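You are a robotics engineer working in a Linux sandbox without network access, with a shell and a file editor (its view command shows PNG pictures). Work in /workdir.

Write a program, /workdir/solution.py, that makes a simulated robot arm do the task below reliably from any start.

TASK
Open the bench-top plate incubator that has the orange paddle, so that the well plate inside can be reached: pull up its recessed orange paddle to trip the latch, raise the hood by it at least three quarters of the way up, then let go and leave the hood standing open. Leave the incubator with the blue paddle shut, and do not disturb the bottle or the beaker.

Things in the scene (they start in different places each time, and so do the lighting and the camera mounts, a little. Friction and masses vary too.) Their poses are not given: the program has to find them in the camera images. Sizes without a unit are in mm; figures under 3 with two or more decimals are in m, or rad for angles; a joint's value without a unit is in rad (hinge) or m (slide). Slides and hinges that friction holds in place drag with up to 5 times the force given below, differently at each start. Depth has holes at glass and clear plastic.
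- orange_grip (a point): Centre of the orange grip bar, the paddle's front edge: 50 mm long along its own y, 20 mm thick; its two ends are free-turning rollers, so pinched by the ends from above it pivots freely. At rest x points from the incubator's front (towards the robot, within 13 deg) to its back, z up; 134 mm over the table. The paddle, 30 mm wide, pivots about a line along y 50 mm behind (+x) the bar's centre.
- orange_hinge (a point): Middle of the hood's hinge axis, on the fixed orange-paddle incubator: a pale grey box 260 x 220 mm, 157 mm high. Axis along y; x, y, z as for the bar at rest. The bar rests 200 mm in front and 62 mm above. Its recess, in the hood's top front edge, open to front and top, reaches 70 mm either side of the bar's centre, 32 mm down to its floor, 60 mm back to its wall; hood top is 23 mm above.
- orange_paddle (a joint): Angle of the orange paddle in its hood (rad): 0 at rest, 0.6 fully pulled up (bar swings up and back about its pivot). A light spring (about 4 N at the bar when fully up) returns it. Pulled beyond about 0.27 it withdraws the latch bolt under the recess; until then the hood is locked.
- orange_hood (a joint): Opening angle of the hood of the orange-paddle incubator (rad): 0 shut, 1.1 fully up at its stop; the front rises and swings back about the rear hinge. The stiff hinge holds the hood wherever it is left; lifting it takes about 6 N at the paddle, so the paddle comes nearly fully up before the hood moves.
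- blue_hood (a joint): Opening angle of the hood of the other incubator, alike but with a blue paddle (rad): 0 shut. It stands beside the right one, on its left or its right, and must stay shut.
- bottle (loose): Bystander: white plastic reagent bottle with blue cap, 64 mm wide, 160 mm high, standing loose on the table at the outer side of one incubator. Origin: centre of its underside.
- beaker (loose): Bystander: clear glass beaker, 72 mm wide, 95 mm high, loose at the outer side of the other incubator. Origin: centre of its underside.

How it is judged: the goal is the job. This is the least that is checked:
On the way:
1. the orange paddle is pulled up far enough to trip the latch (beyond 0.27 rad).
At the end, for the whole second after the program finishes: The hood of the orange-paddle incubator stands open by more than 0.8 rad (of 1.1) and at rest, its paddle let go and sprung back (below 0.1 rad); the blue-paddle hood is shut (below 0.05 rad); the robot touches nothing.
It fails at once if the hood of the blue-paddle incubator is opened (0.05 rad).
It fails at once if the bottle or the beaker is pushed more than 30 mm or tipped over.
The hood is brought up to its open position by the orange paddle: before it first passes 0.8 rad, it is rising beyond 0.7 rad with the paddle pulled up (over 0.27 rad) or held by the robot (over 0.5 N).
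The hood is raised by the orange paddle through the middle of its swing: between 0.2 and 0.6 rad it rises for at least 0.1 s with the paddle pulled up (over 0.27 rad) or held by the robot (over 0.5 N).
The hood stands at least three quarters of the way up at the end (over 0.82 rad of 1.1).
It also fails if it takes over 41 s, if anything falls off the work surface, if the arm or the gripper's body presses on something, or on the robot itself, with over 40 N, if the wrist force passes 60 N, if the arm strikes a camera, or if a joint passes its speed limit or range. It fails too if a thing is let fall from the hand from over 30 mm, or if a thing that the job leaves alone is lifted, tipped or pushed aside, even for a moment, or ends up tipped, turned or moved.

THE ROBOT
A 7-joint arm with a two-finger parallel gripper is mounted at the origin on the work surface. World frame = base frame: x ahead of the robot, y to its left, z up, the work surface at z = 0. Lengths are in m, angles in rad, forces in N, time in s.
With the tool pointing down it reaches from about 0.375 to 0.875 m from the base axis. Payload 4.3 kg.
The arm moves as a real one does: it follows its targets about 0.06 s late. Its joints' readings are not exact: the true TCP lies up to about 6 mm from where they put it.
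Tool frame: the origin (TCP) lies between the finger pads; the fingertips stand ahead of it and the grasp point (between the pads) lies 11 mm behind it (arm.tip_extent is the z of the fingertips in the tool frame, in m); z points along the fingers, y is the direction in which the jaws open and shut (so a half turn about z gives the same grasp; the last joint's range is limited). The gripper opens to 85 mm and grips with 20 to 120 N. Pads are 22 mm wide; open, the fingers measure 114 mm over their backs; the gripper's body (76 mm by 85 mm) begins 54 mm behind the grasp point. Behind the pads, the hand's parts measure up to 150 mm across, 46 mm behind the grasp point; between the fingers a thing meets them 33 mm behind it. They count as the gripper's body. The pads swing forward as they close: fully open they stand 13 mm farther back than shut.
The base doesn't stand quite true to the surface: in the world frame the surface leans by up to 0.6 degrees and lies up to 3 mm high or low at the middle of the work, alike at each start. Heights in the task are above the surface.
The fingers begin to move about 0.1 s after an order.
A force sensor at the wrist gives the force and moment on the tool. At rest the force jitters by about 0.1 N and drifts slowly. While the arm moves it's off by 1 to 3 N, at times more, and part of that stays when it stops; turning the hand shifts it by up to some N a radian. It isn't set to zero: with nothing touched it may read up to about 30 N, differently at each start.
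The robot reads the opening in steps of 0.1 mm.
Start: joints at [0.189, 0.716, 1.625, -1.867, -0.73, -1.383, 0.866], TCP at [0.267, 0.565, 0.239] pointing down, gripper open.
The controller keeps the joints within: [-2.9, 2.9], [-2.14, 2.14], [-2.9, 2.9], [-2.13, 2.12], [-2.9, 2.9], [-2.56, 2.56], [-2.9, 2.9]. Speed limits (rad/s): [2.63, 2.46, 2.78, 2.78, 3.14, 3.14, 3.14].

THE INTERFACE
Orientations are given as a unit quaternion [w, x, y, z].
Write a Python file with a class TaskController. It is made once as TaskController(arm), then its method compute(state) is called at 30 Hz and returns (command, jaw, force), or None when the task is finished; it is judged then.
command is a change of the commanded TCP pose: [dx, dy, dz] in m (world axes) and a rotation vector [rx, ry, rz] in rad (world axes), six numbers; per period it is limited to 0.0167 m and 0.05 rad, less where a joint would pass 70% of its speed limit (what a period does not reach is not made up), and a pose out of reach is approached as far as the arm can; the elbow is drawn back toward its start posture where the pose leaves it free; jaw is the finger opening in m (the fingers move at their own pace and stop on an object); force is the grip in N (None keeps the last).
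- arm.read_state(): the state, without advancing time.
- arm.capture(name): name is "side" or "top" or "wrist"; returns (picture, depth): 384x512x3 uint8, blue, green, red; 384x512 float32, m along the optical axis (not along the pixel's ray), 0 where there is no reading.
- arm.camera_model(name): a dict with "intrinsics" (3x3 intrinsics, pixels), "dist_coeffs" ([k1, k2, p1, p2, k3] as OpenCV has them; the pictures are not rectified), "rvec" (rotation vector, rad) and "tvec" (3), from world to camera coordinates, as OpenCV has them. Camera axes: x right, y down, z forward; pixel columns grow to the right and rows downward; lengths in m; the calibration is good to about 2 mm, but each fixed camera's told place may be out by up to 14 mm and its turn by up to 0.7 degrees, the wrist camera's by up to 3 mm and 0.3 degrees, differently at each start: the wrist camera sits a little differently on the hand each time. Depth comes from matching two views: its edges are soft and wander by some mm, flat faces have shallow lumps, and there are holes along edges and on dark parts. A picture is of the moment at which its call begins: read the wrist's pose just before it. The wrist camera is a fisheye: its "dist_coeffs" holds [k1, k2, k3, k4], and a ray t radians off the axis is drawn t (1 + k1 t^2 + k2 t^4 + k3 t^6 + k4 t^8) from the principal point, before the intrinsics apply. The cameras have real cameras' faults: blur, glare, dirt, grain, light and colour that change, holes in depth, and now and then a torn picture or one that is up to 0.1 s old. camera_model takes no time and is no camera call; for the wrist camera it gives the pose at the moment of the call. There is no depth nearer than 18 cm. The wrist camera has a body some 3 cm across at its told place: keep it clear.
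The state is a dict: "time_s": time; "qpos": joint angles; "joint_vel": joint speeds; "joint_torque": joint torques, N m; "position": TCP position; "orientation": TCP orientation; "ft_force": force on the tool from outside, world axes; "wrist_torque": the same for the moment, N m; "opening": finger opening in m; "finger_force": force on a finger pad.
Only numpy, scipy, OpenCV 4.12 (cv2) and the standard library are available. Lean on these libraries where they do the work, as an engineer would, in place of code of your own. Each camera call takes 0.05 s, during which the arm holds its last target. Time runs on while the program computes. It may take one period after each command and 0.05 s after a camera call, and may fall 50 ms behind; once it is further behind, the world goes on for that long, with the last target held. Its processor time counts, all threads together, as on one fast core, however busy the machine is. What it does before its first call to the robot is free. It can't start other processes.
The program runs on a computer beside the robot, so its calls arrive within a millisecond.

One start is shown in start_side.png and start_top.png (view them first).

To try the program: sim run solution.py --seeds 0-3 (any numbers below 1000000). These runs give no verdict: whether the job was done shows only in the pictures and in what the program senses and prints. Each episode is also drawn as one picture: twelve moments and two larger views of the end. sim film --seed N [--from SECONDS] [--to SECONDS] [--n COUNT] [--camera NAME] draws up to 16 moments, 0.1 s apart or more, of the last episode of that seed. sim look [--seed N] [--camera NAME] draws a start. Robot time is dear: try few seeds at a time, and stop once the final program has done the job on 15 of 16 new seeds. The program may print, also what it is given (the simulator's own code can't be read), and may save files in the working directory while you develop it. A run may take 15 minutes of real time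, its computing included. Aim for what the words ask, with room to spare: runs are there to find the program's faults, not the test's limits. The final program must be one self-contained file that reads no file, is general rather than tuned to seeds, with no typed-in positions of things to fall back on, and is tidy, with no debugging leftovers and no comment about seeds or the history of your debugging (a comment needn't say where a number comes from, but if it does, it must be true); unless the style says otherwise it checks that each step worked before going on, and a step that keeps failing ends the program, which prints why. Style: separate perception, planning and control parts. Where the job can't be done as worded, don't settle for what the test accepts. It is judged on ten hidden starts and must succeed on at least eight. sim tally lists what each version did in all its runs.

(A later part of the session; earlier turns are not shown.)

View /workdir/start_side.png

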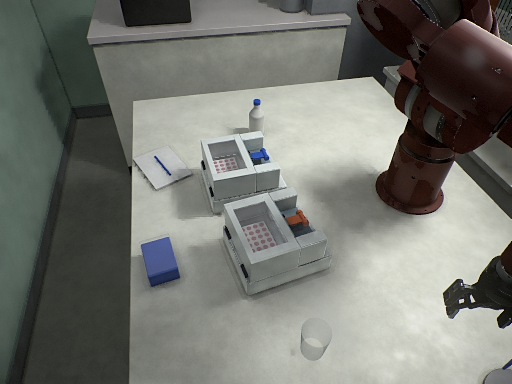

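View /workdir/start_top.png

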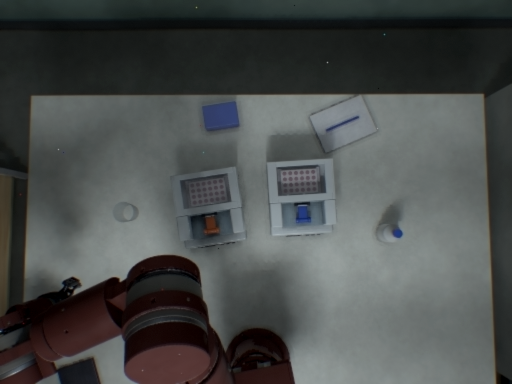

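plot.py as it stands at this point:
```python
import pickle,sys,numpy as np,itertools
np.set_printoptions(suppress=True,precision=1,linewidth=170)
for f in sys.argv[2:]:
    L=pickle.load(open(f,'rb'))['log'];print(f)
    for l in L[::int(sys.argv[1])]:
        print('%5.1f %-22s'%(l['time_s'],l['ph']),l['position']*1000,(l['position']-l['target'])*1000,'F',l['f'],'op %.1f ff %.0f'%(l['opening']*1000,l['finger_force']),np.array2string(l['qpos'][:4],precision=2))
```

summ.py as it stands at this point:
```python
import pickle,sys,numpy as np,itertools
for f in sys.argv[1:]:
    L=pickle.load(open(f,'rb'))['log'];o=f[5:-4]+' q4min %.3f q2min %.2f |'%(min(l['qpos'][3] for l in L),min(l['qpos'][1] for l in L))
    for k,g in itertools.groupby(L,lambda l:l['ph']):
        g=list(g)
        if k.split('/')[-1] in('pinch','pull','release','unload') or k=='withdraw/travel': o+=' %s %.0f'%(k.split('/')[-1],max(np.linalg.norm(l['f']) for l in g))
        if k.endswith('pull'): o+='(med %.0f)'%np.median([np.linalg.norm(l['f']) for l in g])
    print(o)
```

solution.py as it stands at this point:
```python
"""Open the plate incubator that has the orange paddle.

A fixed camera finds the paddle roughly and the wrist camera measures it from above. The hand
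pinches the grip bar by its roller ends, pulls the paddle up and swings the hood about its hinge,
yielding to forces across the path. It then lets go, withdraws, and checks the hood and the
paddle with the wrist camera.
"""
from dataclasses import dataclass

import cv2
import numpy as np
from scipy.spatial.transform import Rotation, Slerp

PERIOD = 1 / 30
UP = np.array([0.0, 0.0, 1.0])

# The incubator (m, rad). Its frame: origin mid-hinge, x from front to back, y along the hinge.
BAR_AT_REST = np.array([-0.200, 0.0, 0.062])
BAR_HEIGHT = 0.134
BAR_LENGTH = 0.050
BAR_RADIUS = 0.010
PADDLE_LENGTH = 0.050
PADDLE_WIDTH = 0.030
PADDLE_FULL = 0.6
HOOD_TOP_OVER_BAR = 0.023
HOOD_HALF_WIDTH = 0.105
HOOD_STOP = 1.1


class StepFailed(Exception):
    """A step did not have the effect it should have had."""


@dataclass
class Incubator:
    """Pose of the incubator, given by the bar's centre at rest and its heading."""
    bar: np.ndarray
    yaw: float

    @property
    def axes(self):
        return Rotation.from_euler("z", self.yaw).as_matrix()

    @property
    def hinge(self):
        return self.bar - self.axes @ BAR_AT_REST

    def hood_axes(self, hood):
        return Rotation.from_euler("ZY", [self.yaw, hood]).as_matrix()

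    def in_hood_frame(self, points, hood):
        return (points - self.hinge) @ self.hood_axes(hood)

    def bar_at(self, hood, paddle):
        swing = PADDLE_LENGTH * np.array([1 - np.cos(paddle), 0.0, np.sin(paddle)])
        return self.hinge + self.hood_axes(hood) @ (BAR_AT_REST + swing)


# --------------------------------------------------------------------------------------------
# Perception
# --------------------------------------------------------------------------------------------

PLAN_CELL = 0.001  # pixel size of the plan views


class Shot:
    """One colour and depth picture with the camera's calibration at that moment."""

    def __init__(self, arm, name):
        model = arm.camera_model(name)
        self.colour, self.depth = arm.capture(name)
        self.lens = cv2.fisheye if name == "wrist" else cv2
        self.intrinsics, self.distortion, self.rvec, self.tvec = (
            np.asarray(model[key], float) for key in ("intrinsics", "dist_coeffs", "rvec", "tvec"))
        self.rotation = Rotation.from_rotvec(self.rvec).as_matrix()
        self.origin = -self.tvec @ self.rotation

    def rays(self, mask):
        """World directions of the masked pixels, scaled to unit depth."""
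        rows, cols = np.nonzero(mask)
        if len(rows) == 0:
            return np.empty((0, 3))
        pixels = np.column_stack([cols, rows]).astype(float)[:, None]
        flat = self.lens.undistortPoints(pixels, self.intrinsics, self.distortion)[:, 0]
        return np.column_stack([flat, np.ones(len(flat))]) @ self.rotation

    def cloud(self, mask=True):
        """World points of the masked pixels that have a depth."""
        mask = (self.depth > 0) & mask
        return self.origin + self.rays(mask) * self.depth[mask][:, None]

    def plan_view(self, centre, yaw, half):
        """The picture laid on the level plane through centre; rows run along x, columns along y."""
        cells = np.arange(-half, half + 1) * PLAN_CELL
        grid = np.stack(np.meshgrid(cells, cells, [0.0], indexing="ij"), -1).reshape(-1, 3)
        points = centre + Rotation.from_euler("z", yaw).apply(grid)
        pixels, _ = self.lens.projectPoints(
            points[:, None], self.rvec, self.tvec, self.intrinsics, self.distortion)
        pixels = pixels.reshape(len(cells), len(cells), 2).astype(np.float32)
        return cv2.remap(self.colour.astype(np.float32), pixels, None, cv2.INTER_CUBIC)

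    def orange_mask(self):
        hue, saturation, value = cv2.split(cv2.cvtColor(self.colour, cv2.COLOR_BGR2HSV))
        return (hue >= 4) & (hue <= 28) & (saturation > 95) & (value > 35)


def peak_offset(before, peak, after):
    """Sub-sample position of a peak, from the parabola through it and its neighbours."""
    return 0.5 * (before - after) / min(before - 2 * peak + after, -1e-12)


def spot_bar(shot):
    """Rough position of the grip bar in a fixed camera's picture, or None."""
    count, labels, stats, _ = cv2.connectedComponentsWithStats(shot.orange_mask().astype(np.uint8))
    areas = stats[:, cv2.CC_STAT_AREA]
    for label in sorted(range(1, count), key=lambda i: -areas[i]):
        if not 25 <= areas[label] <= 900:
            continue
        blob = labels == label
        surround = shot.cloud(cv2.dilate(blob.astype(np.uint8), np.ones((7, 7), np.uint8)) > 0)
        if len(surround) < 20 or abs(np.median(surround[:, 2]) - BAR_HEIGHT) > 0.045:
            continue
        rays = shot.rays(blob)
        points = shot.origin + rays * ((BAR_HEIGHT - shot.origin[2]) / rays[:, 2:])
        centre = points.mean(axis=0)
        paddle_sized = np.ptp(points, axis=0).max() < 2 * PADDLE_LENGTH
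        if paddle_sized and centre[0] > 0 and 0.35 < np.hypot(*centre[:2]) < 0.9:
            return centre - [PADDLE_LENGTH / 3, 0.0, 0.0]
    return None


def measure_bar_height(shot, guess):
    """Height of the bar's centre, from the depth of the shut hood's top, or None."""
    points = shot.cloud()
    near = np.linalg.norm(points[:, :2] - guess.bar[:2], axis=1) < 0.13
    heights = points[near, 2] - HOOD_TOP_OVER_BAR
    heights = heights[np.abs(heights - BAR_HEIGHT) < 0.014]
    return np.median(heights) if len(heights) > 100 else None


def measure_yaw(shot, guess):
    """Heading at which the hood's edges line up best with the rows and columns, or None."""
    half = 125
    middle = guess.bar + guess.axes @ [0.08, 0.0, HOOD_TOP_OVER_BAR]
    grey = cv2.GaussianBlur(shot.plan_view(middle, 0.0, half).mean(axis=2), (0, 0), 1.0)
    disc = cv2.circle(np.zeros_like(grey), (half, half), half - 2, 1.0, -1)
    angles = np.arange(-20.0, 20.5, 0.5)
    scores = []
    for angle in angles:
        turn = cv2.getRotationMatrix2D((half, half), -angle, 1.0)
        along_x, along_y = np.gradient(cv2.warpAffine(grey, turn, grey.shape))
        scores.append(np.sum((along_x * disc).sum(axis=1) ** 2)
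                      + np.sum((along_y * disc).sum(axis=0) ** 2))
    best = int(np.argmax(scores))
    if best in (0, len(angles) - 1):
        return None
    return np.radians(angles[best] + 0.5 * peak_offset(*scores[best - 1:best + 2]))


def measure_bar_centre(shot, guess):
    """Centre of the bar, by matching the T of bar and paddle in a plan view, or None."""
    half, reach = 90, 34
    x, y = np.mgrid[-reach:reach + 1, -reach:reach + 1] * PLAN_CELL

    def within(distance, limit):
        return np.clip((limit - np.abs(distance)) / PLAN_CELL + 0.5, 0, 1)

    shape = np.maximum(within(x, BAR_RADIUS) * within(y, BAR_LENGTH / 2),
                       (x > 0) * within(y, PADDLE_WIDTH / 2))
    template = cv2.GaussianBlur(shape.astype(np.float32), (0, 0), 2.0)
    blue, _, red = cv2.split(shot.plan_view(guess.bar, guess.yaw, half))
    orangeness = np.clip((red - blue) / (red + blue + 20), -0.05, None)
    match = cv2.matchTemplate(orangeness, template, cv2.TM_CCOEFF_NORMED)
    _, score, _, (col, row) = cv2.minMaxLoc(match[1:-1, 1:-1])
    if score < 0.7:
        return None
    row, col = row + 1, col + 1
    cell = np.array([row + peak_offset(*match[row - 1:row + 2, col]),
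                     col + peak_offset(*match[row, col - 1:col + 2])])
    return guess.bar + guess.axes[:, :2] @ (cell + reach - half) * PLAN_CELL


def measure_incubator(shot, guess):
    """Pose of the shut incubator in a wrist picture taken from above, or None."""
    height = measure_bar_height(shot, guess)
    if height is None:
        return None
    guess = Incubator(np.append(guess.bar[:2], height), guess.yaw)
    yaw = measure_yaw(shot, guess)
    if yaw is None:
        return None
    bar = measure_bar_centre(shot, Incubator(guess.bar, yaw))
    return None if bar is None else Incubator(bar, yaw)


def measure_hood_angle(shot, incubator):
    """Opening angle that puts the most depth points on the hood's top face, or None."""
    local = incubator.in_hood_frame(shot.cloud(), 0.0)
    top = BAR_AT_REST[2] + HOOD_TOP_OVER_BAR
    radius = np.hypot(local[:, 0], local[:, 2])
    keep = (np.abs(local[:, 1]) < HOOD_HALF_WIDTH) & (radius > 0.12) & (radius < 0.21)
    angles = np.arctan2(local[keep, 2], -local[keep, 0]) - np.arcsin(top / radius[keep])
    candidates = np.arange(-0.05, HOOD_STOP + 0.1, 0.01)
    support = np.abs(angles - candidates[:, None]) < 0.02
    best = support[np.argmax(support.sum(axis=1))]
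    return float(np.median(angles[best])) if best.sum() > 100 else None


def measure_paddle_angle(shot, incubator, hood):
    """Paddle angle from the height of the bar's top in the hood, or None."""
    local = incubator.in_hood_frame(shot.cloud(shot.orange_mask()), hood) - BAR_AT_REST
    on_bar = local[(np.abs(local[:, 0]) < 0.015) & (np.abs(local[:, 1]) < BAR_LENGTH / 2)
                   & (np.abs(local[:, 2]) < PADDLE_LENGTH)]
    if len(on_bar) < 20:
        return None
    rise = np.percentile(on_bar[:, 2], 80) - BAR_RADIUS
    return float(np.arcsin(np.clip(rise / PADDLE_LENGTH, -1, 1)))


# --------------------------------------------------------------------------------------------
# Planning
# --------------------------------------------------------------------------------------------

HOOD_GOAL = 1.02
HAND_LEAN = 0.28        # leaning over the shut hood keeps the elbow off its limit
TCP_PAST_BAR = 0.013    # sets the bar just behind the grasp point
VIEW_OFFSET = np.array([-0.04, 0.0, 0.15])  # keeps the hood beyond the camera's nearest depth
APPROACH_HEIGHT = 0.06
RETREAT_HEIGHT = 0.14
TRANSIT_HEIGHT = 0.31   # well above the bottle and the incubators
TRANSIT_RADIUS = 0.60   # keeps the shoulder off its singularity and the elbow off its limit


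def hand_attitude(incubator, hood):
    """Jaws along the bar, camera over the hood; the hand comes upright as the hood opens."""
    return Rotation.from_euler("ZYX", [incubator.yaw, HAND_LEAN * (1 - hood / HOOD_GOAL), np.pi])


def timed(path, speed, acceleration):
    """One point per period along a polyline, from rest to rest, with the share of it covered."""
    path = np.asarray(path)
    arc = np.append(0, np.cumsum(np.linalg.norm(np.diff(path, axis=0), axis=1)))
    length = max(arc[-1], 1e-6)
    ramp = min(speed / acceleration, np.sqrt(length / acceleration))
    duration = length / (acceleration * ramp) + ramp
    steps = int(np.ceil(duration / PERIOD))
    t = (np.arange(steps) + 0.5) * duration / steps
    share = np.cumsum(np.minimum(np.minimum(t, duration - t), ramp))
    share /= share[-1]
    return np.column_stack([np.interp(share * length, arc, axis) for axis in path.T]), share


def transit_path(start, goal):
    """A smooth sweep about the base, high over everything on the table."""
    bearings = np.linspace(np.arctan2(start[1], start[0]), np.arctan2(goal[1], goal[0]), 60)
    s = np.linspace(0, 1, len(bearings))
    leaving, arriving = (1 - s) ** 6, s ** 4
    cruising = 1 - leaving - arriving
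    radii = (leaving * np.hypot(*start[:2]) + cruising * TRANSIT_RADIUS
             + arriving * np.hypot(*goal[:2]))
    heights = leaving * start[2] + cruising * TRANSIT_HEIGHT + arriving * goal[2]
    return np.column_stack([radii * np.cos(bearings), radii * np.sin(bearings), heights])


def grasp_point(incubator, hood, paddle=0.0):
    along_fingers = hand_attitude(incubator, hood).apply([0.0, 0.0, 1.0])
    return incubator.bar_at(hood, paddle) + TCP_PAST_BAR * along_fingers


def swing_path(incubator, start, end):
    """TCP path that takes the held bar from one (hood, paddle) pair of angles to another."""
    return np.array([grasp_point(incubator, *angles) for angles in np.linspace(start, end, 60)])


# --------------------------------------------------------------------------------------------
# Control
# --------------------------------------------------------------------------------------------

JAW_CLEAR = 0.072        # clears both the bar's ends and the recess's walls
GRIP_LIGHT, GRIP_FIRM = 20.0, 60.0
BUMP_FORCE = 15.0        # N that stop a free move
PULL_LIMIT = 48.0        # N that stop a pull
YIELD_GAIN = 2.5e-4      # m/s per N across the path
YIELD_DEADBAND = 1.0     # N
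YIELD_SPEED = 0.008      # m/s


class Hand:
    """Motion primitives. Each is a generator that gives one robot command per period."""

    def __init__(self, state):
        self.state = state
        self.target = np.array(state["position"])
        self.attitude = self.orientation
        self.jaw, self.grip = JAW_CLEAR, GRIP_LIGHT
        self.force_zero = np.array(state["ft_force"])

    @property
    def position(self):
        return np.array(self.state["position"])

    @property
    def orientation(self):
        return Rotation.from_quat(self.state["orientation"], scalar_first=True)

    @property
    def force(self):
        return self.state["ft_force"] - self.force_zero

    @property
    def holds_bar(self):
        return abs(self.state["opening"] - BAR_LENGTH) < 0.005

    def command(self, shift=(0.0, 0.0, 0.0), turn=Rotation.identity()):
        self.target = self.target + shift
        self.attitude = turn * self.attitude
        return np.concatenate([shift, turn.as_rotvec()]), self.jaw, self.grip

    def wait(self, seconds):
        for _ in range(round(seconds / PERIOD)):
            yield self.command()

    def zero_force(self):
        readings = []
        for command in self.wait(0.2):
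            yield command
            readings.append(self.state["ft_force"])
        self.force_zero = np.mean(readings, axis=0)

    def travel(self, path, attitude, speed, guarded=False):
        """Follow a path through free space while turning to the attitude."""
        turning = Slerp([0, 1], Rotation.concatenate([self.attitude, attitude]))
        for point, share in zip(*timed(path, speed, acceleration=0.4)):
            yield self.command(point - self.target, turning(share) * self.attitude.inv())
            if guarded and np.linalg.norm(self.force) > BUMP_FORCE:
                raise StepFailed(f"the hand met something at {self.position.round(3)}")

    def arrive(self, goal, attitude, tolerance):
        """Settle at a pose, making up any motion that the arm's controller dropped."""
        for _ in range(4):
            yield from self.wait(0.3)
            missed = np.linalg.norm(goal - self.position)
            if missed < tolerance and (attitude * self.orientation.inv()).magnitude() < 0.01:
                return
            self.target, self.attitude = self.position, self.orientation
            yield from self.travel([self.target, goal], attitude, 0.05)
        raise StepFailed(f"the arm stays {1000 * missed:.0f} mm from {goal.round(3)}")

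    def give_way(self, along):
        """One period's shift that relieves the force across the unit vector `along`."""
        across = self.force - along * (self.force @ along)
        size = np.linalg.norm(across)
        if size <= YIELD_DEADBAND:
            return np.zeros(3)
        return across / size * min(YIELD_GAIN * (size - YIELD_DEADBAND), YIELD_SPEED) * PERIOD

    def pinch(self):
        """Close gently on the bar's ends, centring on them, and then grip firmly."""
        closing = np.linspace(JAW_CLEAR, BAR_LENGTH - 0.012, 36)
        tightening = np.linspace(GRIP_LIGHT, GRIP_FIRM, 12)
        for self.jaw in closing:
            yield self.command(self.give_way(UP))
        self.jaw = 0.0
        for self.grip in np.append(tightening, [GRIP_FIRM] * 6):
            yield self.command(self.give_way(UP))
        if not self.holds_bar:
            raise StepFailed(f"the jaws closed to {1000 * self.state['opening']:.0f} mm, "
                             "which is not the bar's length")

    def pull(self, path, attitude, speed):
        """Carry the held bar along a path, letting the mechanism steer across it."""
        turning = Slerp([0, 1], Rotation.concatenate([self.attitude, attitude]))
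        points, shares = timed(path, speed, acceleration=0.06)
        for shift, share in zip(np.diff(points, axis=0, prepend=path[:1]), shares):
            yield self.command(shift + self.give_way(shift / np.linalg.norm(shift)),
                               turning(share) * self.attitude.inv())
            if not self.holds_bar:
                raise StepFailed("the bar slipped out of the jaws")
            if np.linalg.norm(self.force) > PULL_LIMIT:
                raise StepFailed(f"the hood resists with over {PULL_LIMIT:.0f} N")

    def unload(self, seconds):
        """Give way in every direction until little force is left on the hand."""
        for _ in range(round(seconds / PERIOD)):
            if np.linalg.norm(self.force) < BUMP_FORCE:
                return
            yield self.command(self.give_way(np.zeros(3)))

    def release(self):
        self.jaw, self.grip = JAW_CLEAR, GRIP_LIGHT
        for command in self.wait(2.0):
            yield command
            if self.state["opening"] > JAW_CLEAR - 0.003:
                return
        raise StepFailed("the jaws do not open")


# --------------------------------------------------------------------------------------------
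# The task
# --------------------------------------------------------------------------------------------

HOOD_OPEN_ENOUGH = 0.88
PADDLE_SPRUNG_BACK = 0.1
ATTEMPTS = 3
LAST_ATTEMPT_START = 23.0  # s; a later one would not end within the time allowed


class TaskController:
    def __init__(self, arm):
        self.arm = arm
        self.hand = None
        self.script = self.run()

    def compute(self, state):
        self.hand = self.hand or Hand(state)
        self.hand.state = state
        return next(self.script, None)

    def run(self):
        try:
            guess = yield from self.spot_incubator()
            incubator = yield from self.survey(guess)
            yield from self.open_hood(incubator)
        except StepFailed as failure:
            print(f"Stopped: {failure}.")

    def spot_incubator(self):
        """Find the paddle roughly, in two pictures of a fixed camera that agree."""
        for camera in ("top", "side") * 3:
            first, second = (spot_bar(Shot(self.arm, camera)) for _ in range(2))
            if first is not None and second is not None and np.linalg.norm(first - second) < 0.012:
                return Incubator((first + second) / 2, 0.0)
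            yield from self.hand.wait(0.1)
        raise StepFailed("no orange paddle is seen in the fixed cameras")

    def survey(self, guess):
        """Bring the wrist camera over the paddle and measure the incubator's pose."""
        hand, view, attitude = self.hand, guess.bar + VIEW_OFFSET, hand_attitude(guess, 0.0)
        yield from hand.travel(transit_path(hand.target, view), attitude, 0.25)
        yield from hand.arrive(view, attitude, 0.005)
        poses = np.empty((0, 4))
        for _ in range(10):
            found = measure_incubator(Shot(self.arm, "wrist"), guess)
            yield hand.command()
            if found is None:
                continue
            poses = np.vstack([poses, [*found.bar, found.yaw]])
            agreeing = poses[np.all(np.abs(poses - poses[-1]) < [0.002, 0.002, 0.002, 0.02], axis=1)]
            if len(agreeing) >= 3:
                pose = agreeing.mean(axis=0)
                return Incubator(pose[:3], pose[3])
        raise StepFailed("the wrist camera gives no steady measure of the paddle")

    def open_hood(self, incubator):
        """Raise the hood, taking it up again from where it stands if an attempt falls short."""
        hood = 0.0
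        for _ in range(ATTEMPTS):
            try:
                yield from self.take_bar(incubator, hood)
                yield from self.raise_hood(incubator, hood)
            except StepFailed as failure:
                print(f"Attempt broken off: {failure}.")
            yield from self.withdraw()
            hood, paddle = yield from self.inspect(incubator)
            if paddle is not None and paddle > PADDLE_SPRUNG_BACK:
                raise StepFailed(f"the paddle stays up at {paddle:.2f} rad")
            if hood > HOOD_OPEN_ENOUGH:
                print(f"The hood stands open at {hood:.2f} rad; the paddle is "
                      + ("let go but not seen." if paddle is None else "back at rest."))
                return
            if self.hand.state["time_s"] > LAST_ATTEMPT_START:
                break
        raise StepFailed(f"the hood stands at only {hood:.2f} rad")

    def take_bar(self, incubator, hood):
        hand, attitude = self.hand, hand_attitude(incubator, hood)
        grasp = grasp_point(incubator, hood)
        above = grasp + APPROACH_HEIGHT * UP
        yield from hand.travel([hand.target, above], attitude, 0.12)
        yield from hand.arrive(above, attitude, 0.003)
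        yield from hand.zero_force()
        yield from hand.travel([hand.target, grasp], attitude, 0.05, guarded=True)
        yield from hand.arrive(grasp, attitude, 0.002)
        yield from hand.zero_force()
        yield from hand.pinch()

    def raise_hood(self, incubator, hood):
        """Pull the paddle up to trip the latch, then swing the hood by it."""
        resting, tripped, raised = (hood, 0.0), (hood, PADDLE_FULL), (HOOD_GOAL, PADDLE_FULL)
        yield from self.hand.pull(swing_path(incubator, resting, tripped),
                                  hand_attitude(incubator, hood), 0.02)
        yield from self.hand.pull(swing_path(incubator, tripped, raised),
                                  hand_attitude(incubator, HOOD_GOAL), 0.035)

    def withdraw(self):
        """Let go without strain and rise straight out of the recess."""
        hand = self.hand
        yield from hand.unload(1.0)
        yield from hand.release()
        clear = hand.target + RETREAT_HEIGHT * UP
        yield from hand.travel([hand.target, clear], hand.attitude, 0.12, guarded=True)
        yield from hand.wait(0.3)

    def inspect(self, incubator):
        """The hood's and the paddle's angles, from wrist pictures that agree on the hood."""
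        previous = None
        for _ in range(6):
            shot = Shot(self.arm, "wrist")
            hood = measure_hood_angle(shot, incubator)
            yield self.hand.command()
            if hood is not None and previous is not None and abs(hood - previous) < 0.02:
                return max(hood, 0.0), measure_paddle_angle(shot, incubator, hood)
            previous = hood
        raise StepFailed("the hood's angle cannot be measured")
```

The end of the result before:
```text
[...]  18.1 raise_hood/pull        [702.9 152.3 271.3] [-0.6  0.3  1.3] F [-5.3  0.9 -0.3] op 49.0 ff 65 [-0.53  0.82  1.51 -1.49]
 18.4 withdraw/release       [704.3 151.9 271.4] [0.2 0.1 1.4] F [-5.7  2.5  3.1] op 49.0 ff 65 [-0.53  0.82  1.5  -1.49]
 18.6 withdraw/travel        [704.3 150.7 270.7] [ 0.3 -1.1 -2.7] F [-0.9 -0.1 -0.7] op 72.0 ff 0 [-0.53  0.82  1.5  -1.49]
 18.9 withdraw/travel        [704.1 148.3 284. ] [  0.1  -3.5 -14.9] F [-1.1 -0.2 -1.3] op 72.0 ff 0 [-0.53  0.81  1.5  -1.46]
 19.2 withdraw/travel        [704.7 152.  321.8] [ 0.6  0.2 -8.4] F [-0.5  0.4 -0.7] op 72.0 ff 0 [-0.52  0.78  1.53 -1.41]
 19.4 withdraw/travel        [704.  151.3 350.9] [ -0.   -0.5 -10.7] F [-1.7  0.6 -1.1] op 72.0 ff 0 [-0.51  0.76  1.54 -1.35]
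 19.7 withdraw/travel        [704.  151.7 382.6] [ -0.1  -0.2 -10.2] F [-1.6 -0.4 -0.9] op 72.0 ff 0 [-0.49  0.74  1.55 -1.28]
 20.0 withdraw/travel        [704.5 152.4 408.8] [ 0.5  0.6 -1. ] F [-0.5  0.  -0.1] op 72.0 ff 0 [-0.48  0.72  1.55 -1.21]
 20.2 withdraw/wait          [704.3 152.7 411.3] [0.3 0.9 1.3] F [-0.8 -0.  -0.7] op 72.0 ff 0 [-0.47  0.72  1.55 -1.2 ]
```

```bash
cd /workdir; for f in data/r_0.4827* data/r_0.4668*; do python3 plot.py 1 $f | grep -E "pinch|zero|wait" | tail -78 | head -62; echo; done
```

```text
  8.0 arrive/wait            [ 479.1 -199.3  122.1] [-0.1  0.2  0.5] F [0.1 0.3 0.3] op 72.0 ff 0 [-1.17  0.82  1.44 -2.04]
  8.1 arrive/wait            [ 478.9 -199.3  121.2] [-0.3  0.3 -0.4] F [-0.1  0.2 -0.6] op 72.0 ff 0 [-1.17  0.82  1.44 -2.04]
  8.1 arrive/wait            [ 478.6 -199.2  120.7] [-0.6  0.4 -0.9] F [-0.1 -0.  -0.1] op 72.0 ff 0 [-1.16  0.83  1.44 -2.04]
  8.1 arrive/wait            [ 478.6 -199.1  120.6] [-0.6  0.5 -1. ] F [0.2 0.  0.2] op 72.0 ff 0 [-1.16  0.83  1.44 -2.04]
  8.2 arrive/wait            [ 478.6 -199.1  120.6] [-0.6  0.5 -1. ] F [0.1 0.  0.2] op 72.0 ff 0 [-1.16  0.83  1.44 -2.04]
  8.2 arrive/wait            [ 478.6 -199.1  120.6] [-0.6  0.5 -1. ] F [0.3 0.  0.2] op 72.0 ff 0 [-1.16  0.83  1.44 -2.04]
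  8.2 arrive/wait            [ 478.6 -199.1  120.6] [-0.6  0.5 -1. ] F [0.2 0.  0.1] op 72.0 ff 0 [-1.16  0.83  1.44 -2.04]
  8.2 arrive/wait            [ 478.6 -199.1  120.6] [-0.6  0.4 -1. ] F [ 0.2 -0.1  0.2] op 72.0 ff 0 [-1.16  0.83  1.44 -2.04]
  8.3 arrive/wait            [ 478.6 -199.1  120.6] [-0.6  0.5 -1. ] F [0.1 0.  0.2] op 72.0 ff 0 [-1.16  0.83  1.44 -2.04]
  8.3 take_bar/zero_force    [ 478.6 -199.1  120.6] [-0.6  0.4 -1. ] F [ 0.1 -0.   0.2] op 72.0 ff 0 [-1.16  0.83  1.44 -2.04]
  8.3 take_bar/zero_force    [ 478.6 -199.1  120.6] [-0.6  0.5 -1. ] F [ 0.2 -0.   0.2] op 72.0 ff 0 [-1.16  0.83  1.44 -2.04]
  8.4 take_bar/zero_force    [ 478.6 -199.2  120.6] [-0.6  0.4 -1. ] F [ 0.1 -0.   0.3] op 72.0 ff 0 [-1.16  0.83  1.44 -2.04]
  8.4 take_bar/zero_force    [ 478.6 -199.2  120.7] [-0.5  0.4 -0.9] F [0.2 0.  0.4] op 72.0 ff 0 [-1.16  0.83  1.44 -2.04]
  8.4 take_bar/zero_force    [ 478.7 -199.2  120.8] [-0.5  0.3 -0.8] F [0.3 0.1 0. ] op 72.0 ff 0 [-1.16  0.83  1.44 -2.04]
  8.5 take_bar/zero_force    [ 478.7 -199.3  120.9] [-0.5  0.3 -0.7] F [0.2 0.1 0. ] op 72.0 ff 0 [-1.16  0.83  1.44 -2.04]
  8.5 take_bar/pinch         [ 478.7 -199.4  121. ] [-0.5  0.2 -0.6] F [-0.2  0.   0. ] op 72.0 ff 0 [-1.16  0.82  1.44 -2.04]
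  8.6 take_bar/pinch         [ 478.8 -199.4  121.2] [-0.4  0.1 -0.5] F [-0.1  0.1 -0. ] op 72.0 ff 0 [-1.16  0.82  1.44 -2.04]
  8.6 take_bar/pinch         [ 478.8 -199.5  121.3] [-0.4  0.1 -0.4] F [-0.   0.1 -0. ] op 72.0 ff 0 [-1.16  0.82  1.44 -2.04]
  8.6 take_bar/pinch         [ 478.8 -199.6  121.4] [-0.4  0.  -0.3] F [-0.1  0.1 -0.1] op 72.0 ff 0 [-1.16  0.82  1.44 -2.04]
  8.7 take_bar/pinch         [ 478.8 -199.6  121.4] [-0.4 -0.1 -0.2] F [-0.1  0.   0. ] op 72.0 ff 0 [-1.16  0.82  1.44 -2.04]
  8.7 take_bar/pinch         [ 478.8 -199.6  121.5] [-0.3 -0.1 -0.1] F [-0.1 -0.  -0.1] op 71.1 ff 0 [-1.16  0.82  1.44 -2.04]
  8.7 take_bar/pinch         [ 478.9 -199.7  121.5] [-0.3 -0.1 -0.1] F [-0.2 -0.1 -0.1] op 70.1 ff 0 [-1.16  0.82  1.44 -2.04]
  8.8 take_bar/pinch         [ 479.  -199.6  121.6] [-0.2 -0.  -0. ] F [ 0.  -0.1 -0. ] op 69.2 ff 0 [-1.16  0.82  1.44 -2.04]
  8.8 take_bar/pinch         [ 479.  -199.5  121.7] [-0.1  0.1  0. ] F [-0.   0.  -0.1] op 68.2 ff 0 [-1.16  0.82  1.44 -2.04]
  8.8 take_bar/pinch         [ 479.2 -199.4  121.7] [-0.   0.2  0.1] F [-0.1 -0.1  0. ] op 67.2 ff 0 [-1.16  0.82  1.44 -2.04]
  8.8 take_bar/pinch         [ 479.2 -199.3  121.8] [0.  0.3 0.1] F [-0.  -0.1 -0. ] op 66.2 ff 0 [-1.16  0.82  1.44 -2.04]
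  8.9 take_bar/pinch         [ 479.3 -199.2  121.8] [0.1 0.3 0.2] F [-0.2 -0.1 -0. ] op 65.2 ff 0 [-1.16  0.82  1.44 -2.04]
  8.9 take_bar/pinch         [ 479.4 -199.2  121.8] [0.2 0.4 0.2] F [-0.3  0.1 -0.1] op 64.4 ff 0 [-1.16  0.82  1.44 -2.04]
  8.9 take_bar/pinch         [ 479.4 -199.2  121.9] [0.2 0.4 0.3] F [-0.1  0.  -0.1] op 63.4 ff 0 [-1.16  0.82  1.44 -2.04]
  9.0 take_bar/pinch         [ 479.4 -199.1  121.8] [0.2 0.4 0.2] F [-0.2  0.1 -0. ] op 62.4 ff 0 [-1.16  0.82  1.44 -2.04]
  9.0 take_bar/pinch         [ 479.4 -199.2  121.9] [0.2 0.4 0.2] F [-0.1  0.  -0.1] op 61.5 ff 0 [-1.16  0.82  1.44 -2.04]
  9.1 take_bar/pinch         [ 479.4 -199.2  121.8] [0.2 0.4 0.2] F [-0.2  0.  -0. ] op 60.5 ff 0 [-1.16  0.82  1.44 -2.04]
  9.1 take_bar/pinch         [ 479.4 -199.2  121.8] [0.2 0.4 0.2] F [-0.2  0.  -0.1] op 59.5 ff 0 [-1.16  0.82  1.44 -2.04]
  9.1 take_bar/pinch         [ 479.4 -199.2  121.9] [0.2 0.4 0.3] F [-0.1 -0.  -0. ] op 58.5 ff 0 [-1.16  0.82  1.44 -2.04]
  9.2 take_bar/pinch         [ 479.4 -199.2  121.9] [0.2 0.4 0.2] F [-0.1  0.  -0. ] op 57.5 ff 0 [-1.16  0.82  1.44 -2.04]
  9.2 take_bar/pinch         [ 479.4 -199.2  121.9] [0.2 0.4 0.3] F [ 1.7 -4.7  1.3] op 56.6 ff 2 [-1.16  0.82  1.44 -2.04]
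  9.2 take_bar/pinch         [ 479.4 -199.3  121.9] [0.2 0.4 0.3] F [  4.1 -12.5   3.3] op 55.7 ff 7 [-1.16  0.82  1.44 -2.04]
  9.2 take_bar/pinch         [ 479.4 -199.3  121.9] [0.1 0.5 0.3] F [  6.4 -20.4   5.4] op 54.9 ff 11 [-1.16  0.82  1.44 -2.04]
  9.3 take_bar/pinch         [ 479.4 -199.4  121.9] [0.  0.7 0.3] F [  8.4 -28.3   7.1] op 53.9 ff 15 [-1.16  0.82  1.44 -2.04]
  9.3 take_bar/pinch         [ 479.4 -199.5  122. ] [-0.   0.8  0.4] F [ 10.2 -35.9   8.4] op 53.1 ff 19 [-1.16  0.82  1.44 -2.04]
  9.3 take_bar/pinch         [ 479.4 -199.6  122.1] [-0.1  1.   0.4] F [ 10.6 -36.7   8.5] op 52.8 ff 19 [-1.16  0.82  1.44 -2.04]
  9.4 take_bar/pinch         [ 479.4 -199.7  122.1] [-0.1  1.1  0.4] F [ 10.8 -36.7   8.8] op 52.5 ff 19 [-1.17  0.82  1.44 -2.04]
  9.4 take_bar/pinch         [ 479.5 -199.9  122.1] [-0.2  1.2  0.5] F [ 11.3 -36.2   9.2] op 52.1 ff 19 [-1.17  0.82  1.44 -2.04]
  9.4 take_bar/pinch         [ 479.5 -200.2  122.1] [-0.2  1.2  0.5] F [ 11.7 -35.9   9.9] op 51.7 ff 19 [-1.17  0.82  1.44 -2.04]
  9.5 take_bar/pinch         [ 479.7 -200.4  122.1] [-0.2  1.2  0.5] F [ 11.3 -35.9  10.2] op 51.1 ff 19 [-1.17  0.82  1.44 -2.04]
  9.5 take_bar/pinch         [ 479.8 -200.6  122.2] [-0.1  1.3  0.6] F [  9.8 -36.3  10.4] op 50.7 ff 19 [-1.17  0.82  1.44 -2.04]
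  9.6 take_bar/pinch         [ 479.9 -200.9  122.3] [-0.1  1.3  0.7] F [ 10.  -36.2  10.3] op 50.1 ff 19 [-1.17  0.82  1.44 -2.04]
  9.6 take_bar/pinch         [ 479.9 -201.1  122.4] [-0.1  1.3  0.8] F [  8.3 -31.7   8.8] op 50.0 ff 19 [-1.17  0.82  1.44 -2.04]
  9.6 take_bar/pinch         [ 480.1 -201.3  122.5] [-0.   1.4  0.9] F [  4.9 -28.5   7.4] op 50.0 ff 20 [-1.17  0.82  1.44 -2.04]
  9.7 take_bar/pinch         [ 480.1 -201.4  122.6] [0.  1.5 1. ] F [  2.4 -26.2   6.4] op 50.0 ff 20 [-1.17  0.82  1.44 -2.04]
  9.7 take_bar/pinch         [ 480.1 -201.5  122.6] [0.  1.6 1. ] F [  1.8 -24.1   5.8] op 50.0 ff 20 [-1.17  0.82  1.44 -2.04]
  9.7 take_bar/pinch         [ 480.1 -201.6  122.7] [-0.   1.7  1.1] F [  1.9 -22.8   5.6] op 49.8 ff 20 [-1.17  0.82  1.44 -2.04]
  9.8 take_bar/pinch         [ 480.1 -201.6  122.7] [0.  1.8 1.1] F [  1.8 -21.8   5.6] op 49.8 ff 20 [-1.17  0.82  1.44 -2.04]
  9.8 take_bar/pinch         [ 480.1 -201.6  122.7] [-0.   1.9  1.1] F [  2.  -21.1   6.1] op 49.7 ff 26 [-1.17  0.82  1.44 -2.04]
  9.8 take_bar/pinch         [ 480.2 -201.7  122.7] [0.  2.1 1.1] F [  1.6 -20.    6. ] op 49.7 ff 28 [-1.17  0.82  1.44 -2.04]
  9.8 take_bar/pinch         [ 480.2 -201.7  122.7] [-0.   2.1  1.1] F [  0.6 -18.8   6.2] op 49.6 ff 33 [-1.17  0.82  1.44 -2.03]
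  9.9 take_bar/pinch         [ 480.2 -201.8  122.7] [0.  2.2 1.1] F [ -0.5 -17.6   6.1] op 49.6 ff 36 [-1.17  0.82  1.44 -2.03]
  9.9 take_bar/pinch         [ 480.2 -201.8  122.8] [0.1 2.3 1.2] F [ -1.4 -16.3   6.2] op 49.4 ff 40 [-1.17  0.82  1.44 -2.03]
  9.9 take_bar/pinch         [ 480.3 -201.9  122.8] [0.1 2.4 1.2] F [ -1.8 -15.1   6.3] op 49.4 ff 43 [-1.17  0.82  1.44 -2.03]
 10.0 take_bar/pinch         [ 480.3 -201.9  122.8] [0.1 2.4 1.2] F [ -1.6 -13.9   6.5] op 49.3 ff 47 [-1.17  0.82  1.44 -2.03]
 10.0 take_bar/pinch         [ 480.3 -202.   122.8] [0.2 2.5 1.2] F [ -1.3 -12.8   6.6] op 49.3 ff 51 [-1.17  0.82  1.44 -2.03]
 10.1 take_bar/pinch         [ 480.3 -202.   122.8] [0.2 2.6 1.2] F [ -0.9 -11.8   7.1] op 49.1 ff 55 [-1.17  0.82  1.44 -2.03]

  8.1 arrive/wait            [ 463.1 -185.6  122.2] [-0.1  0.3  0.5] F [ 0.3 -0.  -0.4] op 72.0 ff 0 [-1.18  0.78  1.41 -2.06]
  8.1 arrive/wait            [ 462.9 -185.5  121.3] [-0.3  0.3 -0.4] F [ 0.1 -0.5 -0.3] op 72.0 ff 0 [-1.18  0.78  1.41 -2.06]
  8.2 arrive/wait            [ 462.7 -185.4  120.8] [-0.6  0.4 -0.9] F [-0.2 -0.3 -0.5] op 72.0 ff 0 [-1.17  0.78  1.41 -2.06]
  8.2 arrive/wait            [ 462.6 -185.4  120.7] [-0.6  0.5 -1. ] F [ 0.1 -0.3 -0.3] op 72.0 ff 0 [-1.17  0.78  1.41 -2.06]
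  8.2 arrive/wait            [ 462.6 -185.4  120.7] [-0.6  0.4 -1. ] F [-0.1 -0.2 -0.5] op 72.0 ff 0 [-1.17  0.78  1.41 -2.06]
  8.2 arrive/wait            [ 462.6 -185.4  120.7] [-0.6  0.4 -1. ] F [-0.1 -0.2 -0.5] op 72.0 ff 0 [-1.17  0.78  1.41 -2.06]
  8.3 arrive/wait            [ 462.6 -185.4  120.7] [-0.6  0.4 -1. ] F [-0.  -0.2 -0.3] op 72.0 ff 0 [-1.17  0.78  1.41 -2.06]
  8.3 arrive/wait            [ 462.6 -185.4  120.7] [-0.6  0.5 -1. ] F [-0.1 -0.3 -0.4] op 72.0 ff 0 [-1.17  0.78  1.41 -2.06]
  8.3 arrive/wait            [ 462.6 -185.4  120.7] [-0.6  0.4 -1. ] F [-0.  -0.2 -0.4] op 72.0 ff 0 [-1.17  0.78  1.41 -2.06]
  8.4 take_bar/zero_force    [ 462.6 -185.4  120.7] [-0.6  0.4 -1. ] F [-0.1 -0.3 -0.3] op 72.0 ff 0 [-1.17  0.78  1.41 -2.06]
  8.4 take_bar/zero_force    [ 462.6 -185.4  120.7] [-0.6  0.5 -1. ] F [-0.1 -0.2 -0.4] op 72.0 ff 0 [-1.17  0.78  1.41 -2.06]
  8.4 take_bar/zero_force    [ 462.6 -185.4  120.7] [-0.6  0.5 -0.9] F [-0.1 -0.2 -0.4] op 72.0 ff 0 [-1.17  0.78  1.41 -2.06]
  8.5 take_bar/zero_force    [ 462.6 -185.4  120.8] [-0.6  0.4 -0.9] F [-0.  -0.2 -0.3] op 72.0 ff 0 [-1.17  0.78  1.41 -2.06]
  8.5 take_bar/zero_force    [ 462.7 -185.5  120.9] [-0.6  0.4 -0.8] F [ 0.1 -0.2 -0.3] op 72.0 ff 0 [-1.17  0.78  1.41 -2.06]
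  8.6 take_bar/zero_force    [ 462.7 -185.5  121. ] [-0.6  0.3 -0.7] F [ 0.  -0.3 -0.5] op 72.0 ff 0 [-1.17  0.78  1.41 -2.06]
  8.6 take_bar/pinch         [ 462.7 -185.6  121.1] [-0.5  0.2 -0.6] F [0.  0.1 0. ] op 72.0 ff 0 [-1.17  0.78  1.41 -2.06]
  8.6 take_bar/pinch         [ 462.7 -185.7  121.2] [-0.5  0.1 -0.5] F [-0.1  0.1 -0.1] op 72.0 ff 0 [-1.17  0.78  1.41 -2.06]
  8.7 take_bar/pinch         [ 462.8 -185.8  121.3] [-0.5  0.1 -0.4] F [0.  0.2 0.1] op 72.0 ff 0 [-1.17  0.78  1.41 -2.06]
  8.7 take_bar/pinch         [ 462.8 -185.8  121.4] [-0.4 -0.  -0.3] F [-0.   0.1  0. ] op 72.0 ff 0 [-1.17  0.78  1.41 -2.06]
  8.7 take_bar/pinch         [ 462.9 -185.8  121.5] [-0.4 -0.  -0.2] F [-0.2  0.1 -0.1] op 72.0 ff 0 [-1.17  0.78  1.41 -2.06]
  8.8 take_bar/pinch         [ 463.  -185.8  121.6] [-0.3  0.  -0.1] F [-0.1  0.2 -0.1] op 71.1 ff 0 [-1.17  0.78  1.41 -2.06]
  8.8 take_bar/pinch         [ 463.  -185.7  121.7] [-0.2  0.1  0. ] F [-0.2  0.2 -0. ] op 70.1 ff 0 [-1.17  0.78  1.41 -2.06]
  8.8 take_bar/pinch         [ 463.1 -185.6  121.8] [-0.1  0.2  0.1] F [-0.   0.2 -0.1] op 69.2 ff 0 [-1.17  0.78  1.41 -2.06]
  8.8 take_bar/pinch         [ 463.3 -185.5  121.8] [0.  0.3 0.1] F [-0.1  0.2  0. ] op 68.2 ff 0 [-1.17  0.78  1.41 -2.06]
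  8.9 take_bar/pinch         [ 463.3 -185.4  121.8] [0.1 0.4 0.2] F [-0.1  0.  -0.1] op 67.2 ff 0 [-1.17  0.78  1.41 -2.06]
  8.9 take_bar/pinch         [ 463.3 -185.4  121.9] [0.1 0.4 0.2] F [-0.   0.1 -0.1] op 66.2 ff 0 [-1.17  0.78  1.41 -2.06]
  8.9 take_bar/pinch         [ 463.4 -185.4  121.9] [0.2 0.4 0.2] F [-0.1  0.2  0. ] op 65.2 ff 0 [-1.17  0.78  1.41 -2.06]
  9.0 take_bar/pinch         [ 463.4 -185.4  121.9] [0.2 0.4 0.2] F [ 0.   0.2 -0. ] op 64.4 ff 0 [-1.17  0.78  1.41 -2.06]
  9.0 take_bar/pinch         [ 463.4 -185.4  121.9] [0.2 0.4 0.2] F [-0.   0.1 -0.1] op 63.4 ff 0 [-1.17  0.78  1.41 -2.06]
  9.1 take_bar/pinch         [ 463.4 -185.4  121.9] [0.2 0.4 0.2] F [-0.1  0.3 -0.1] op 62.4 ff 0 [-1.17  0.78  1.41 -2.06]
  9.1 take_bar/pinch         [ 463.4 -185.4  121.9] [0.2 0.5 0.2] F [-0.   0.2 -0. ] op 61.5 ff 0 [-1.17  0.78  1.41 -2.06]
  9.1 take_bar/pinch         [ 463.4 -185.4  121.9] [0.2 0.5 0.2] F [ 0.   0.2 -0.1] op 60.5 ff 0 [-1.17  0.78  1.41 -2.06]
  9.2 take_bar/pinch         [ 463.4 -185.4  121.9] [0.2 0.4 0.2] F [-0.1  0.1 -0. ] op 59.5 ff 0 [-1.17  0.78  1.41 -2.06]
  9.2 take_bar/pinch         [ 463.4 -185.4  121.9] [0.2 0.5 0.2] F [-0.1  0.1 -0.1] op 58.5 ff 0 [-1.17  0.78  1.41 -2.06]
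  9.2 take_bar/pinch         [ 463.4 -185.4  121.9] [0.2 0.4 0.2] F [-0.1  0.2 -0.1] op 57.5 ff 0 [-1.17  0.78  1.41 -2.06]
  9.2 take_bar/pinch         [ 463.4 -185.4  121.9] [0.2 0.5 0.2] F [-0.1  0.2 -0. ] op 56.6 ff 0 [-1.17  0.78  1.41 -2.06]
  9.3 take_bar/pinch         [ 463.4 -185.4  121.9] [0.2 0.4 0.2] F [-0.   0.1 -0.1] op 55.6 ff 0 [-1.17  0.78  1.41 -2.06]
  9.3 take_bar/pinch         [ 463.4 -185.4  121.9] [0.2 0.4 0.2] F [-0.1  0.1 -0.1] op 54.6 ff 0 [-1.17  0.78  1.41 -2.06]
  9.3 take_bar/pinch         [ 463.4 -185.4  121.9] [0.2 0.4 0.2] F [-0.1  0.2 -0. ] op 53.6 ff 0 [-1.17  0.78  1.41 -2.06]
  9.4 take_bar/pinch         [ 463.4 -185.4  121.9] [0.1 0.4 0.2] F [ 0.1 -5.1  1.6] op 52.8 ff 3 [-1.17  0.78  1.41 -2.06]
  9.4 take_bar/pinch         [ 463.3 -185.5  121.9] [0.1 0.5 0.2] F [  0.5 -13.7   3.6] op 51.8 ff 7 [-1.17  0.78  1.41 -2.06]
  9.4 take_bar/pinch         [ 463.4 -185.6  121.9] [0.1 0.6 0.2] F [  1.  -22.2   5.6] op 51.0 ff 11 [-1.17  0.78  1.41 -2.06]
  9.5 take_bar/pinch         [ 463.3 -185.7  122. ] [0.  0.6 0.3] F [  2.3 -28.8   7.2] op 50.1 ff 14 [-1.18  0.78  1.41 -2.06]
  9.5 take_bar/pinch         [ 463.3 -185.9  122. ] [-0.   0.7  0.3] F [  4.7 -27.4   7.5] op 49.7 ff 22 [-1.18  0.78  1.41 -2.06]
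  9.6 take_bar/pinch         [ 463.3 -186.   122. ] [-0.1  0.7  0.4] F [  6.4 -23.1   7.1] op 49.7 ff 21 [-1.18  0.78  1.41 -2.06]
  9.6 take_bar/pinch         [ 463.2 -186.2  122.1] [-0.2  0.8  0.4] F [  8.2 -19.6   7. ] op 49.7 ff 21 [-1.18  0.78  1.41 -2.06]
  9.6 take_bar/pinch         [ 463.2 -186.2  122. ] [-0.3  0.8  0.4] F [  9.5 -17.3   7. ] op 49.7 ff 21 [-1.18  0.78  1.41 -2.06]
  9.7 take_bar/pinch         [ 463.2 -186.3  122. ] [-0.4  0.9  0.4] F [ 10.2 -16.1   6.8] op 49.7 ff 21 [-1.18  0.78  1.41 -2.06]
  9.7 take_bar/pinch         [ 463.2 -186.3  122.1] [-0.5  1.   0.4] F [ 10.3 -15.8   6.9] op 49.7 ff 21 [-1.18  0.78  1.41 -2.06]
  9.7 take_bar/pinch         [ 463.2 -186.3  122. ] [-0.5  1.2  0.4] F [ 10.4 -15.8   6.9] op 49.7 ff 21 [-1.18  0.78  1.41 -2.06]
  9.8 take_bar/pinch         [ 463.2 -186.3  122.1] [-0.6  1.3  0.4] F [  9.2 -15.6   6.8] op 49.7 ff 21 [-1.18  0.78  1.41 -2.06]
  9.8 take_bar/pinch         [ 463.3 -186.3  122.1] [-0.5  1.4  0.4] F [  5.  -14.9   6.2] op 49.7 ff 21 [-1.18  0.78  1.41 -2.06]
  9.8 take_bar/pinch         [ 463.3 -186.3  122.1] [-0.5  1.5  0.4] F [  0.7 -14.1   5.6] op 49.7 ff 20 [-1.18  0.78  1.41 -2.06]
  9.8 take_bar/pinch         [ 463.4 -186.4  122.1] [-0.4  1.5  0.5] F [ -2.1 -13.9   5.7] op 49.6 ff 26 [-1.18  0.78  1.41 -2.06]
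  9.9 take_bar/pinch         [ 463.4 -186.4  122.1] [-0.4  1.6  0.5] F [ -2.8 -13.9   5.9] op 49.6 ff 29 [-1.18  0.78  1.41 -2.06]
  9.9 take_bar/pinch         [ 463.4 -186.4  122.2] [-0.4  1.8  0.5] F [ -2.6 -13.8   6.1] op 49.6 ff 33 [-1.18  0.78  1.41 -2.06]
  9.9 take_bar/pinch         [ 463.4 -186.4  122.2] [-0.3  1.8  0.5] F [ -2.4 -13.9   6.4] op 49.4 ff 36 [-1.18  0.78  1.41 -2.06]
 10.0 take_bar/pinch         [ 463.4 -186.4  122.2] [-0.3  1.9  0.5] F [ -1.8 -13.2   6.6] op 49.4 ff 40 [-1.18  0.78  1.41 -2.06]
 10.0 take_bar/pinch         [ 463.4 -186.5  122.2] [-0.3  2.   0.5] F [ -0.6 -11.3   6.9] op 49.3 ff 43 [-1.18  0.78  1.41 -2.06]
 10.1 take_bar/pinch         [ 463.4 -186.5  122.2] [-0.4  2.   0.5] F [ 0.6 -9.6  7.1] op 49.3 ff 47 [-1.18  0.78  1.41 -2.06]
 10.1 take_bar/pinch         [ 463.4 -186.6  122.2] [-0.4  2.   0.5] F [ 1.7 -8.1  7.4] op 49.1 ff 51 [-1.18  0.78  1.41 -2.06]
 10.1 take_bar/pinch         [ 463.4 -186.6  122.2] [-0.4  2.   0.5] F [ 2.5 -7.1  7.7] op 49.1 ff 54 [-1.18  0.78  1.41 -2.06]
```

```bash
cd /workdir; python3 - <<'E'
s=open('solution.py').read()
def rep(a,b):
    global s
    assert s.count(a)==1,a
    s=s.replace(a,b)
def between(a,b,new):
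    global s
    i=s.index(a);j=s.index(b,i);s=s[:i]+new+s[j:]
between('    def arrive(','    def give_way','''    def arrive(self, goal, attitude, tolerance=0.003):
        """Settle at a pose, making up any motion that the arm's controller dropped."""
        for _ in range(3):
            settled = 0.0
            for command in self.wait(1.2):
                yield command
                there = (np.linalg.norm(goal - self.position) < tolerance
                         and (attitude * self.orientation.inv()).magnitude() < 0.015)
                settled = settled + PERIOD if there else 0.0
                if settled > 0.22:
                    return
            self.target, self.attitude = self.position, self.orientation
            yield from self.travel([self.target, goal], attitude, 0.05)
        raise StepFailed(f"the arm does not settle at {goal.round(3)}")

''')
between('    def pinch(','        if not self.holds_bar','''    def pinch(self):
        """Close on the bar's ends, pausing to centre if one pad meets it first; then grip firmly."""
        jaw_axis = self.attitude.apply([0.0, 1.0, 0.0])
        for _ in range(round(5.0 / PERIOD)):
            if abs(self.force @ jaw_axis) < CENTRED_FORCE:
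                self.jaw -= (0.04 if self.jaw > BAR_LENGTH + 0.012 else 0.012) * PERIOD
            if self.jaw < BAR_LENGTH - 0.004:
                break
            yield self.command(self.give_way(UP))
        else:
            raise StepFailed("the hand does not centre on the bar")
        self.jaw = 0.0
        for grip in np.linspace(GRIP_LIGHT, GRIP_FIRM, 12):
            self.grip = grip
            yield self.command(self.give_way(UP))
''')
rep("BUMP_FORCE = 15.0 ","CENTRED_FORCE = 8.0      # N along the jaws under which they go on closing\nRELAXED_FORCE = 10.0     # N under which the bar may be let go\nBUMP_FORCE = 15.0 ")
rep("self.force) < BUMP_FORCE","self.force) < RELAXED_FORCE")
rep("arrive(above, attitude, 0.003)","arrive(above, attitude)")
rep("arrive(grasp, attitude, 0.002)","arrive(grasp, attitude)")
rep('''LAST_ATTEMPT_START = 23.0  # s; a later one would not end within the time allowed
''','''TIME_ALLOWED = 41.0  # s
HANDLING_TIME = 13.0  # s that an attempt takes apart from the swing
SWING_TIME = 6.5      # s per rad
''')
rep('''            incubator = yield from self.survey(guess)
''','''            path = transit_path(self.hand.target, guess.bar + VIEW_OFFSET)
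            incubator = yield from self.survey(guess, path)
''')
between('    def survey(','        poses = np.empty','''    def survey(self, guess, path):
        """Bring the wrist camera along the path to the paddle and measure the incubator's pose."""
        hand, attitude = self.hand, hand_attitude(guess, 0.0)
        yield from hand.travel(path, attitude, 0.25)
        yield from hand.arrive(path[-1], attitude)
''')
rep('''            if self.hand.state["time_s"] > LAST_ATTEMPT_START:
                break
''','''            needed = HANDLING_TIME + SWING_TIME * (HOOD_GOAL - hood)
            if self.hand.state["time_s"] + needed > TIME_ALLOWED:
                break
            if hood < HOOD_SHUT:
                path = [self.hand.target, incubator.bar + VIEW_OFFSET]
                incubator = yield from self.survey(incubator, path)
''')
rep("HOOD_OPEN_ENOUGH = 0.88\n","HOOD_SHUT = 0.02\nHOOD_OPEN_ENOUGH = 0.88\n")
rep('''            agreeing = poses[np.all(np.abs(poses - poses[-1]) < [0.002, 0.002, 0.002, 0.02], axis=1)]
''','''            alike = np.abs(poses - poses[-1]) < [0.002, 0.002, 0.002, 0.02]
            agreeing = poses[alike.all(axis=1)]
''')
open('solution.py','w').write(s)
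E
mkdir -p old; mv data/r_* old; cat solution.py hook.py > dev.py; sim run dev.py --seeds 1,5,6,7,8,9 | grep -v drawn; python3 summ.py data/r_*
```

```text
seed 1: ran (24.15 s)
  peaks (forces smoothed over 0.04 s; joint_speed as a share of its limit): {'wrist_N': 21.59, 'joint_speed': 0.22}
  printed:
    inc [ 0.4827 -0.1989  0.1341] 12.6 4.85
    inspect (0.9975451381294804, -0.021912713537643833)
    The hood stands open at 1.00 rad; the paddle is back at rest.
    data/r_0.4827_-0.1989.pkl
seed 5: ran (22.55 s)
  peaks (forces smoothed over 0.04 s; joint_speed as a share of its limit): {'wrist_N': 16.65, 'joint_speed': 0.22}
  printed:
    inc [ 0.4667 -0.1779  0.1323] -4.61 4.8833
    inspect (1.0117736246972309, -0.0413655705149867)
    The hood stands open at 1.01 rad; the paddle is back at rest.
    data/r_0.4667_-0.1779.pkl
seed 6: ran (20.78 s)
  peaks (forces smoothed over 0.04 s; joint_speed as a share of its limit): {'wrist_N': 16.84, 'joint_speed': 0.22}
  printed:
    inc [0.5018 0.1674 0.1385] -2.98 3.25
    inspect (1.0062696406632101, -0.016348827056815063)
    The hood stands open at 1.01 rad; the paddle is back at rest.
    data/r_0.5018_0.1674.pkl
seed 7: ran (23.28 s)
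  peaks (forces smoothed over 0.04 s; joint_speed as a share of its limit): {'wrist_N': 17.24, 'joint_speed': 0.21}
  printed:
    inc [ 0.4824 -0.1498  0.1348] -6.32 4.75
    inspect (1.0130342913138766, -0.020358998638772694)
    The hood stands open at 1.01 rad; the paddle is back at rest.
    data/r_0.4824_-0.1498.pkl
seed 8: ran (21.72 s)
  peaks (forces smoothed over 0.04 s; joint_speed as a share of its limit): {'wrist_N': 19.34, 'joint_speed': 0.23}
  printed:
    inc [0.4857 0.1855 0.1371] 6.24 3.4167
    inspect (1.0137117139257426, -0.030972467461731525)
    The hood stands open at 1.01 rad; the paddle is back at rest.
    data/r_0.4857_0.1855.pkl
seed 9: ran (22.25 s)
  peaks (forces smoothed over 0.04 s; joint_speed as a share of its limit): {'wrist_N': 19.33, 'joint_speed': 0.18}
  printed:
    inc [ 0.5132 -0.1709  0.1355] 7.59 4.7167
    inspect (1.0053823088509233, -0.019767097106295713)
    The hood stands open at 1.01 rad; the paddle is back at rest.
    data/r_0.5132_-0.1709.pkl
6 run
r_0.4667_-0.1779 q4min -2.055 q2min 0.43 | pinch 11 pull 17(med 8) release 8 travel 2
r_0.4824_-0.1498 q4min -2.030 q2min 0.48 | pinch 19 pull 16(med 8) release 8 travel 1
r_0.4827_-0.1989 q4min -2.038 q2min 0.46 | pinch 21 pull 18(med 10) release 7 travel 3
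r_0.4857_0.1855 q4min -1.987 q2min 0.45 | pinch 21 pull 19(med 8) release 6 travel 3
r_0.5018_0.1674 q4min -1.965 q2min 0.49 | pinch 11 pull 18(med 7) release 9 travel 2
r_0.5132_-0.1709 q4min -1.956 q2min 0.56 | pinch 5 pull 20(med 9) release 6 travel 2
```

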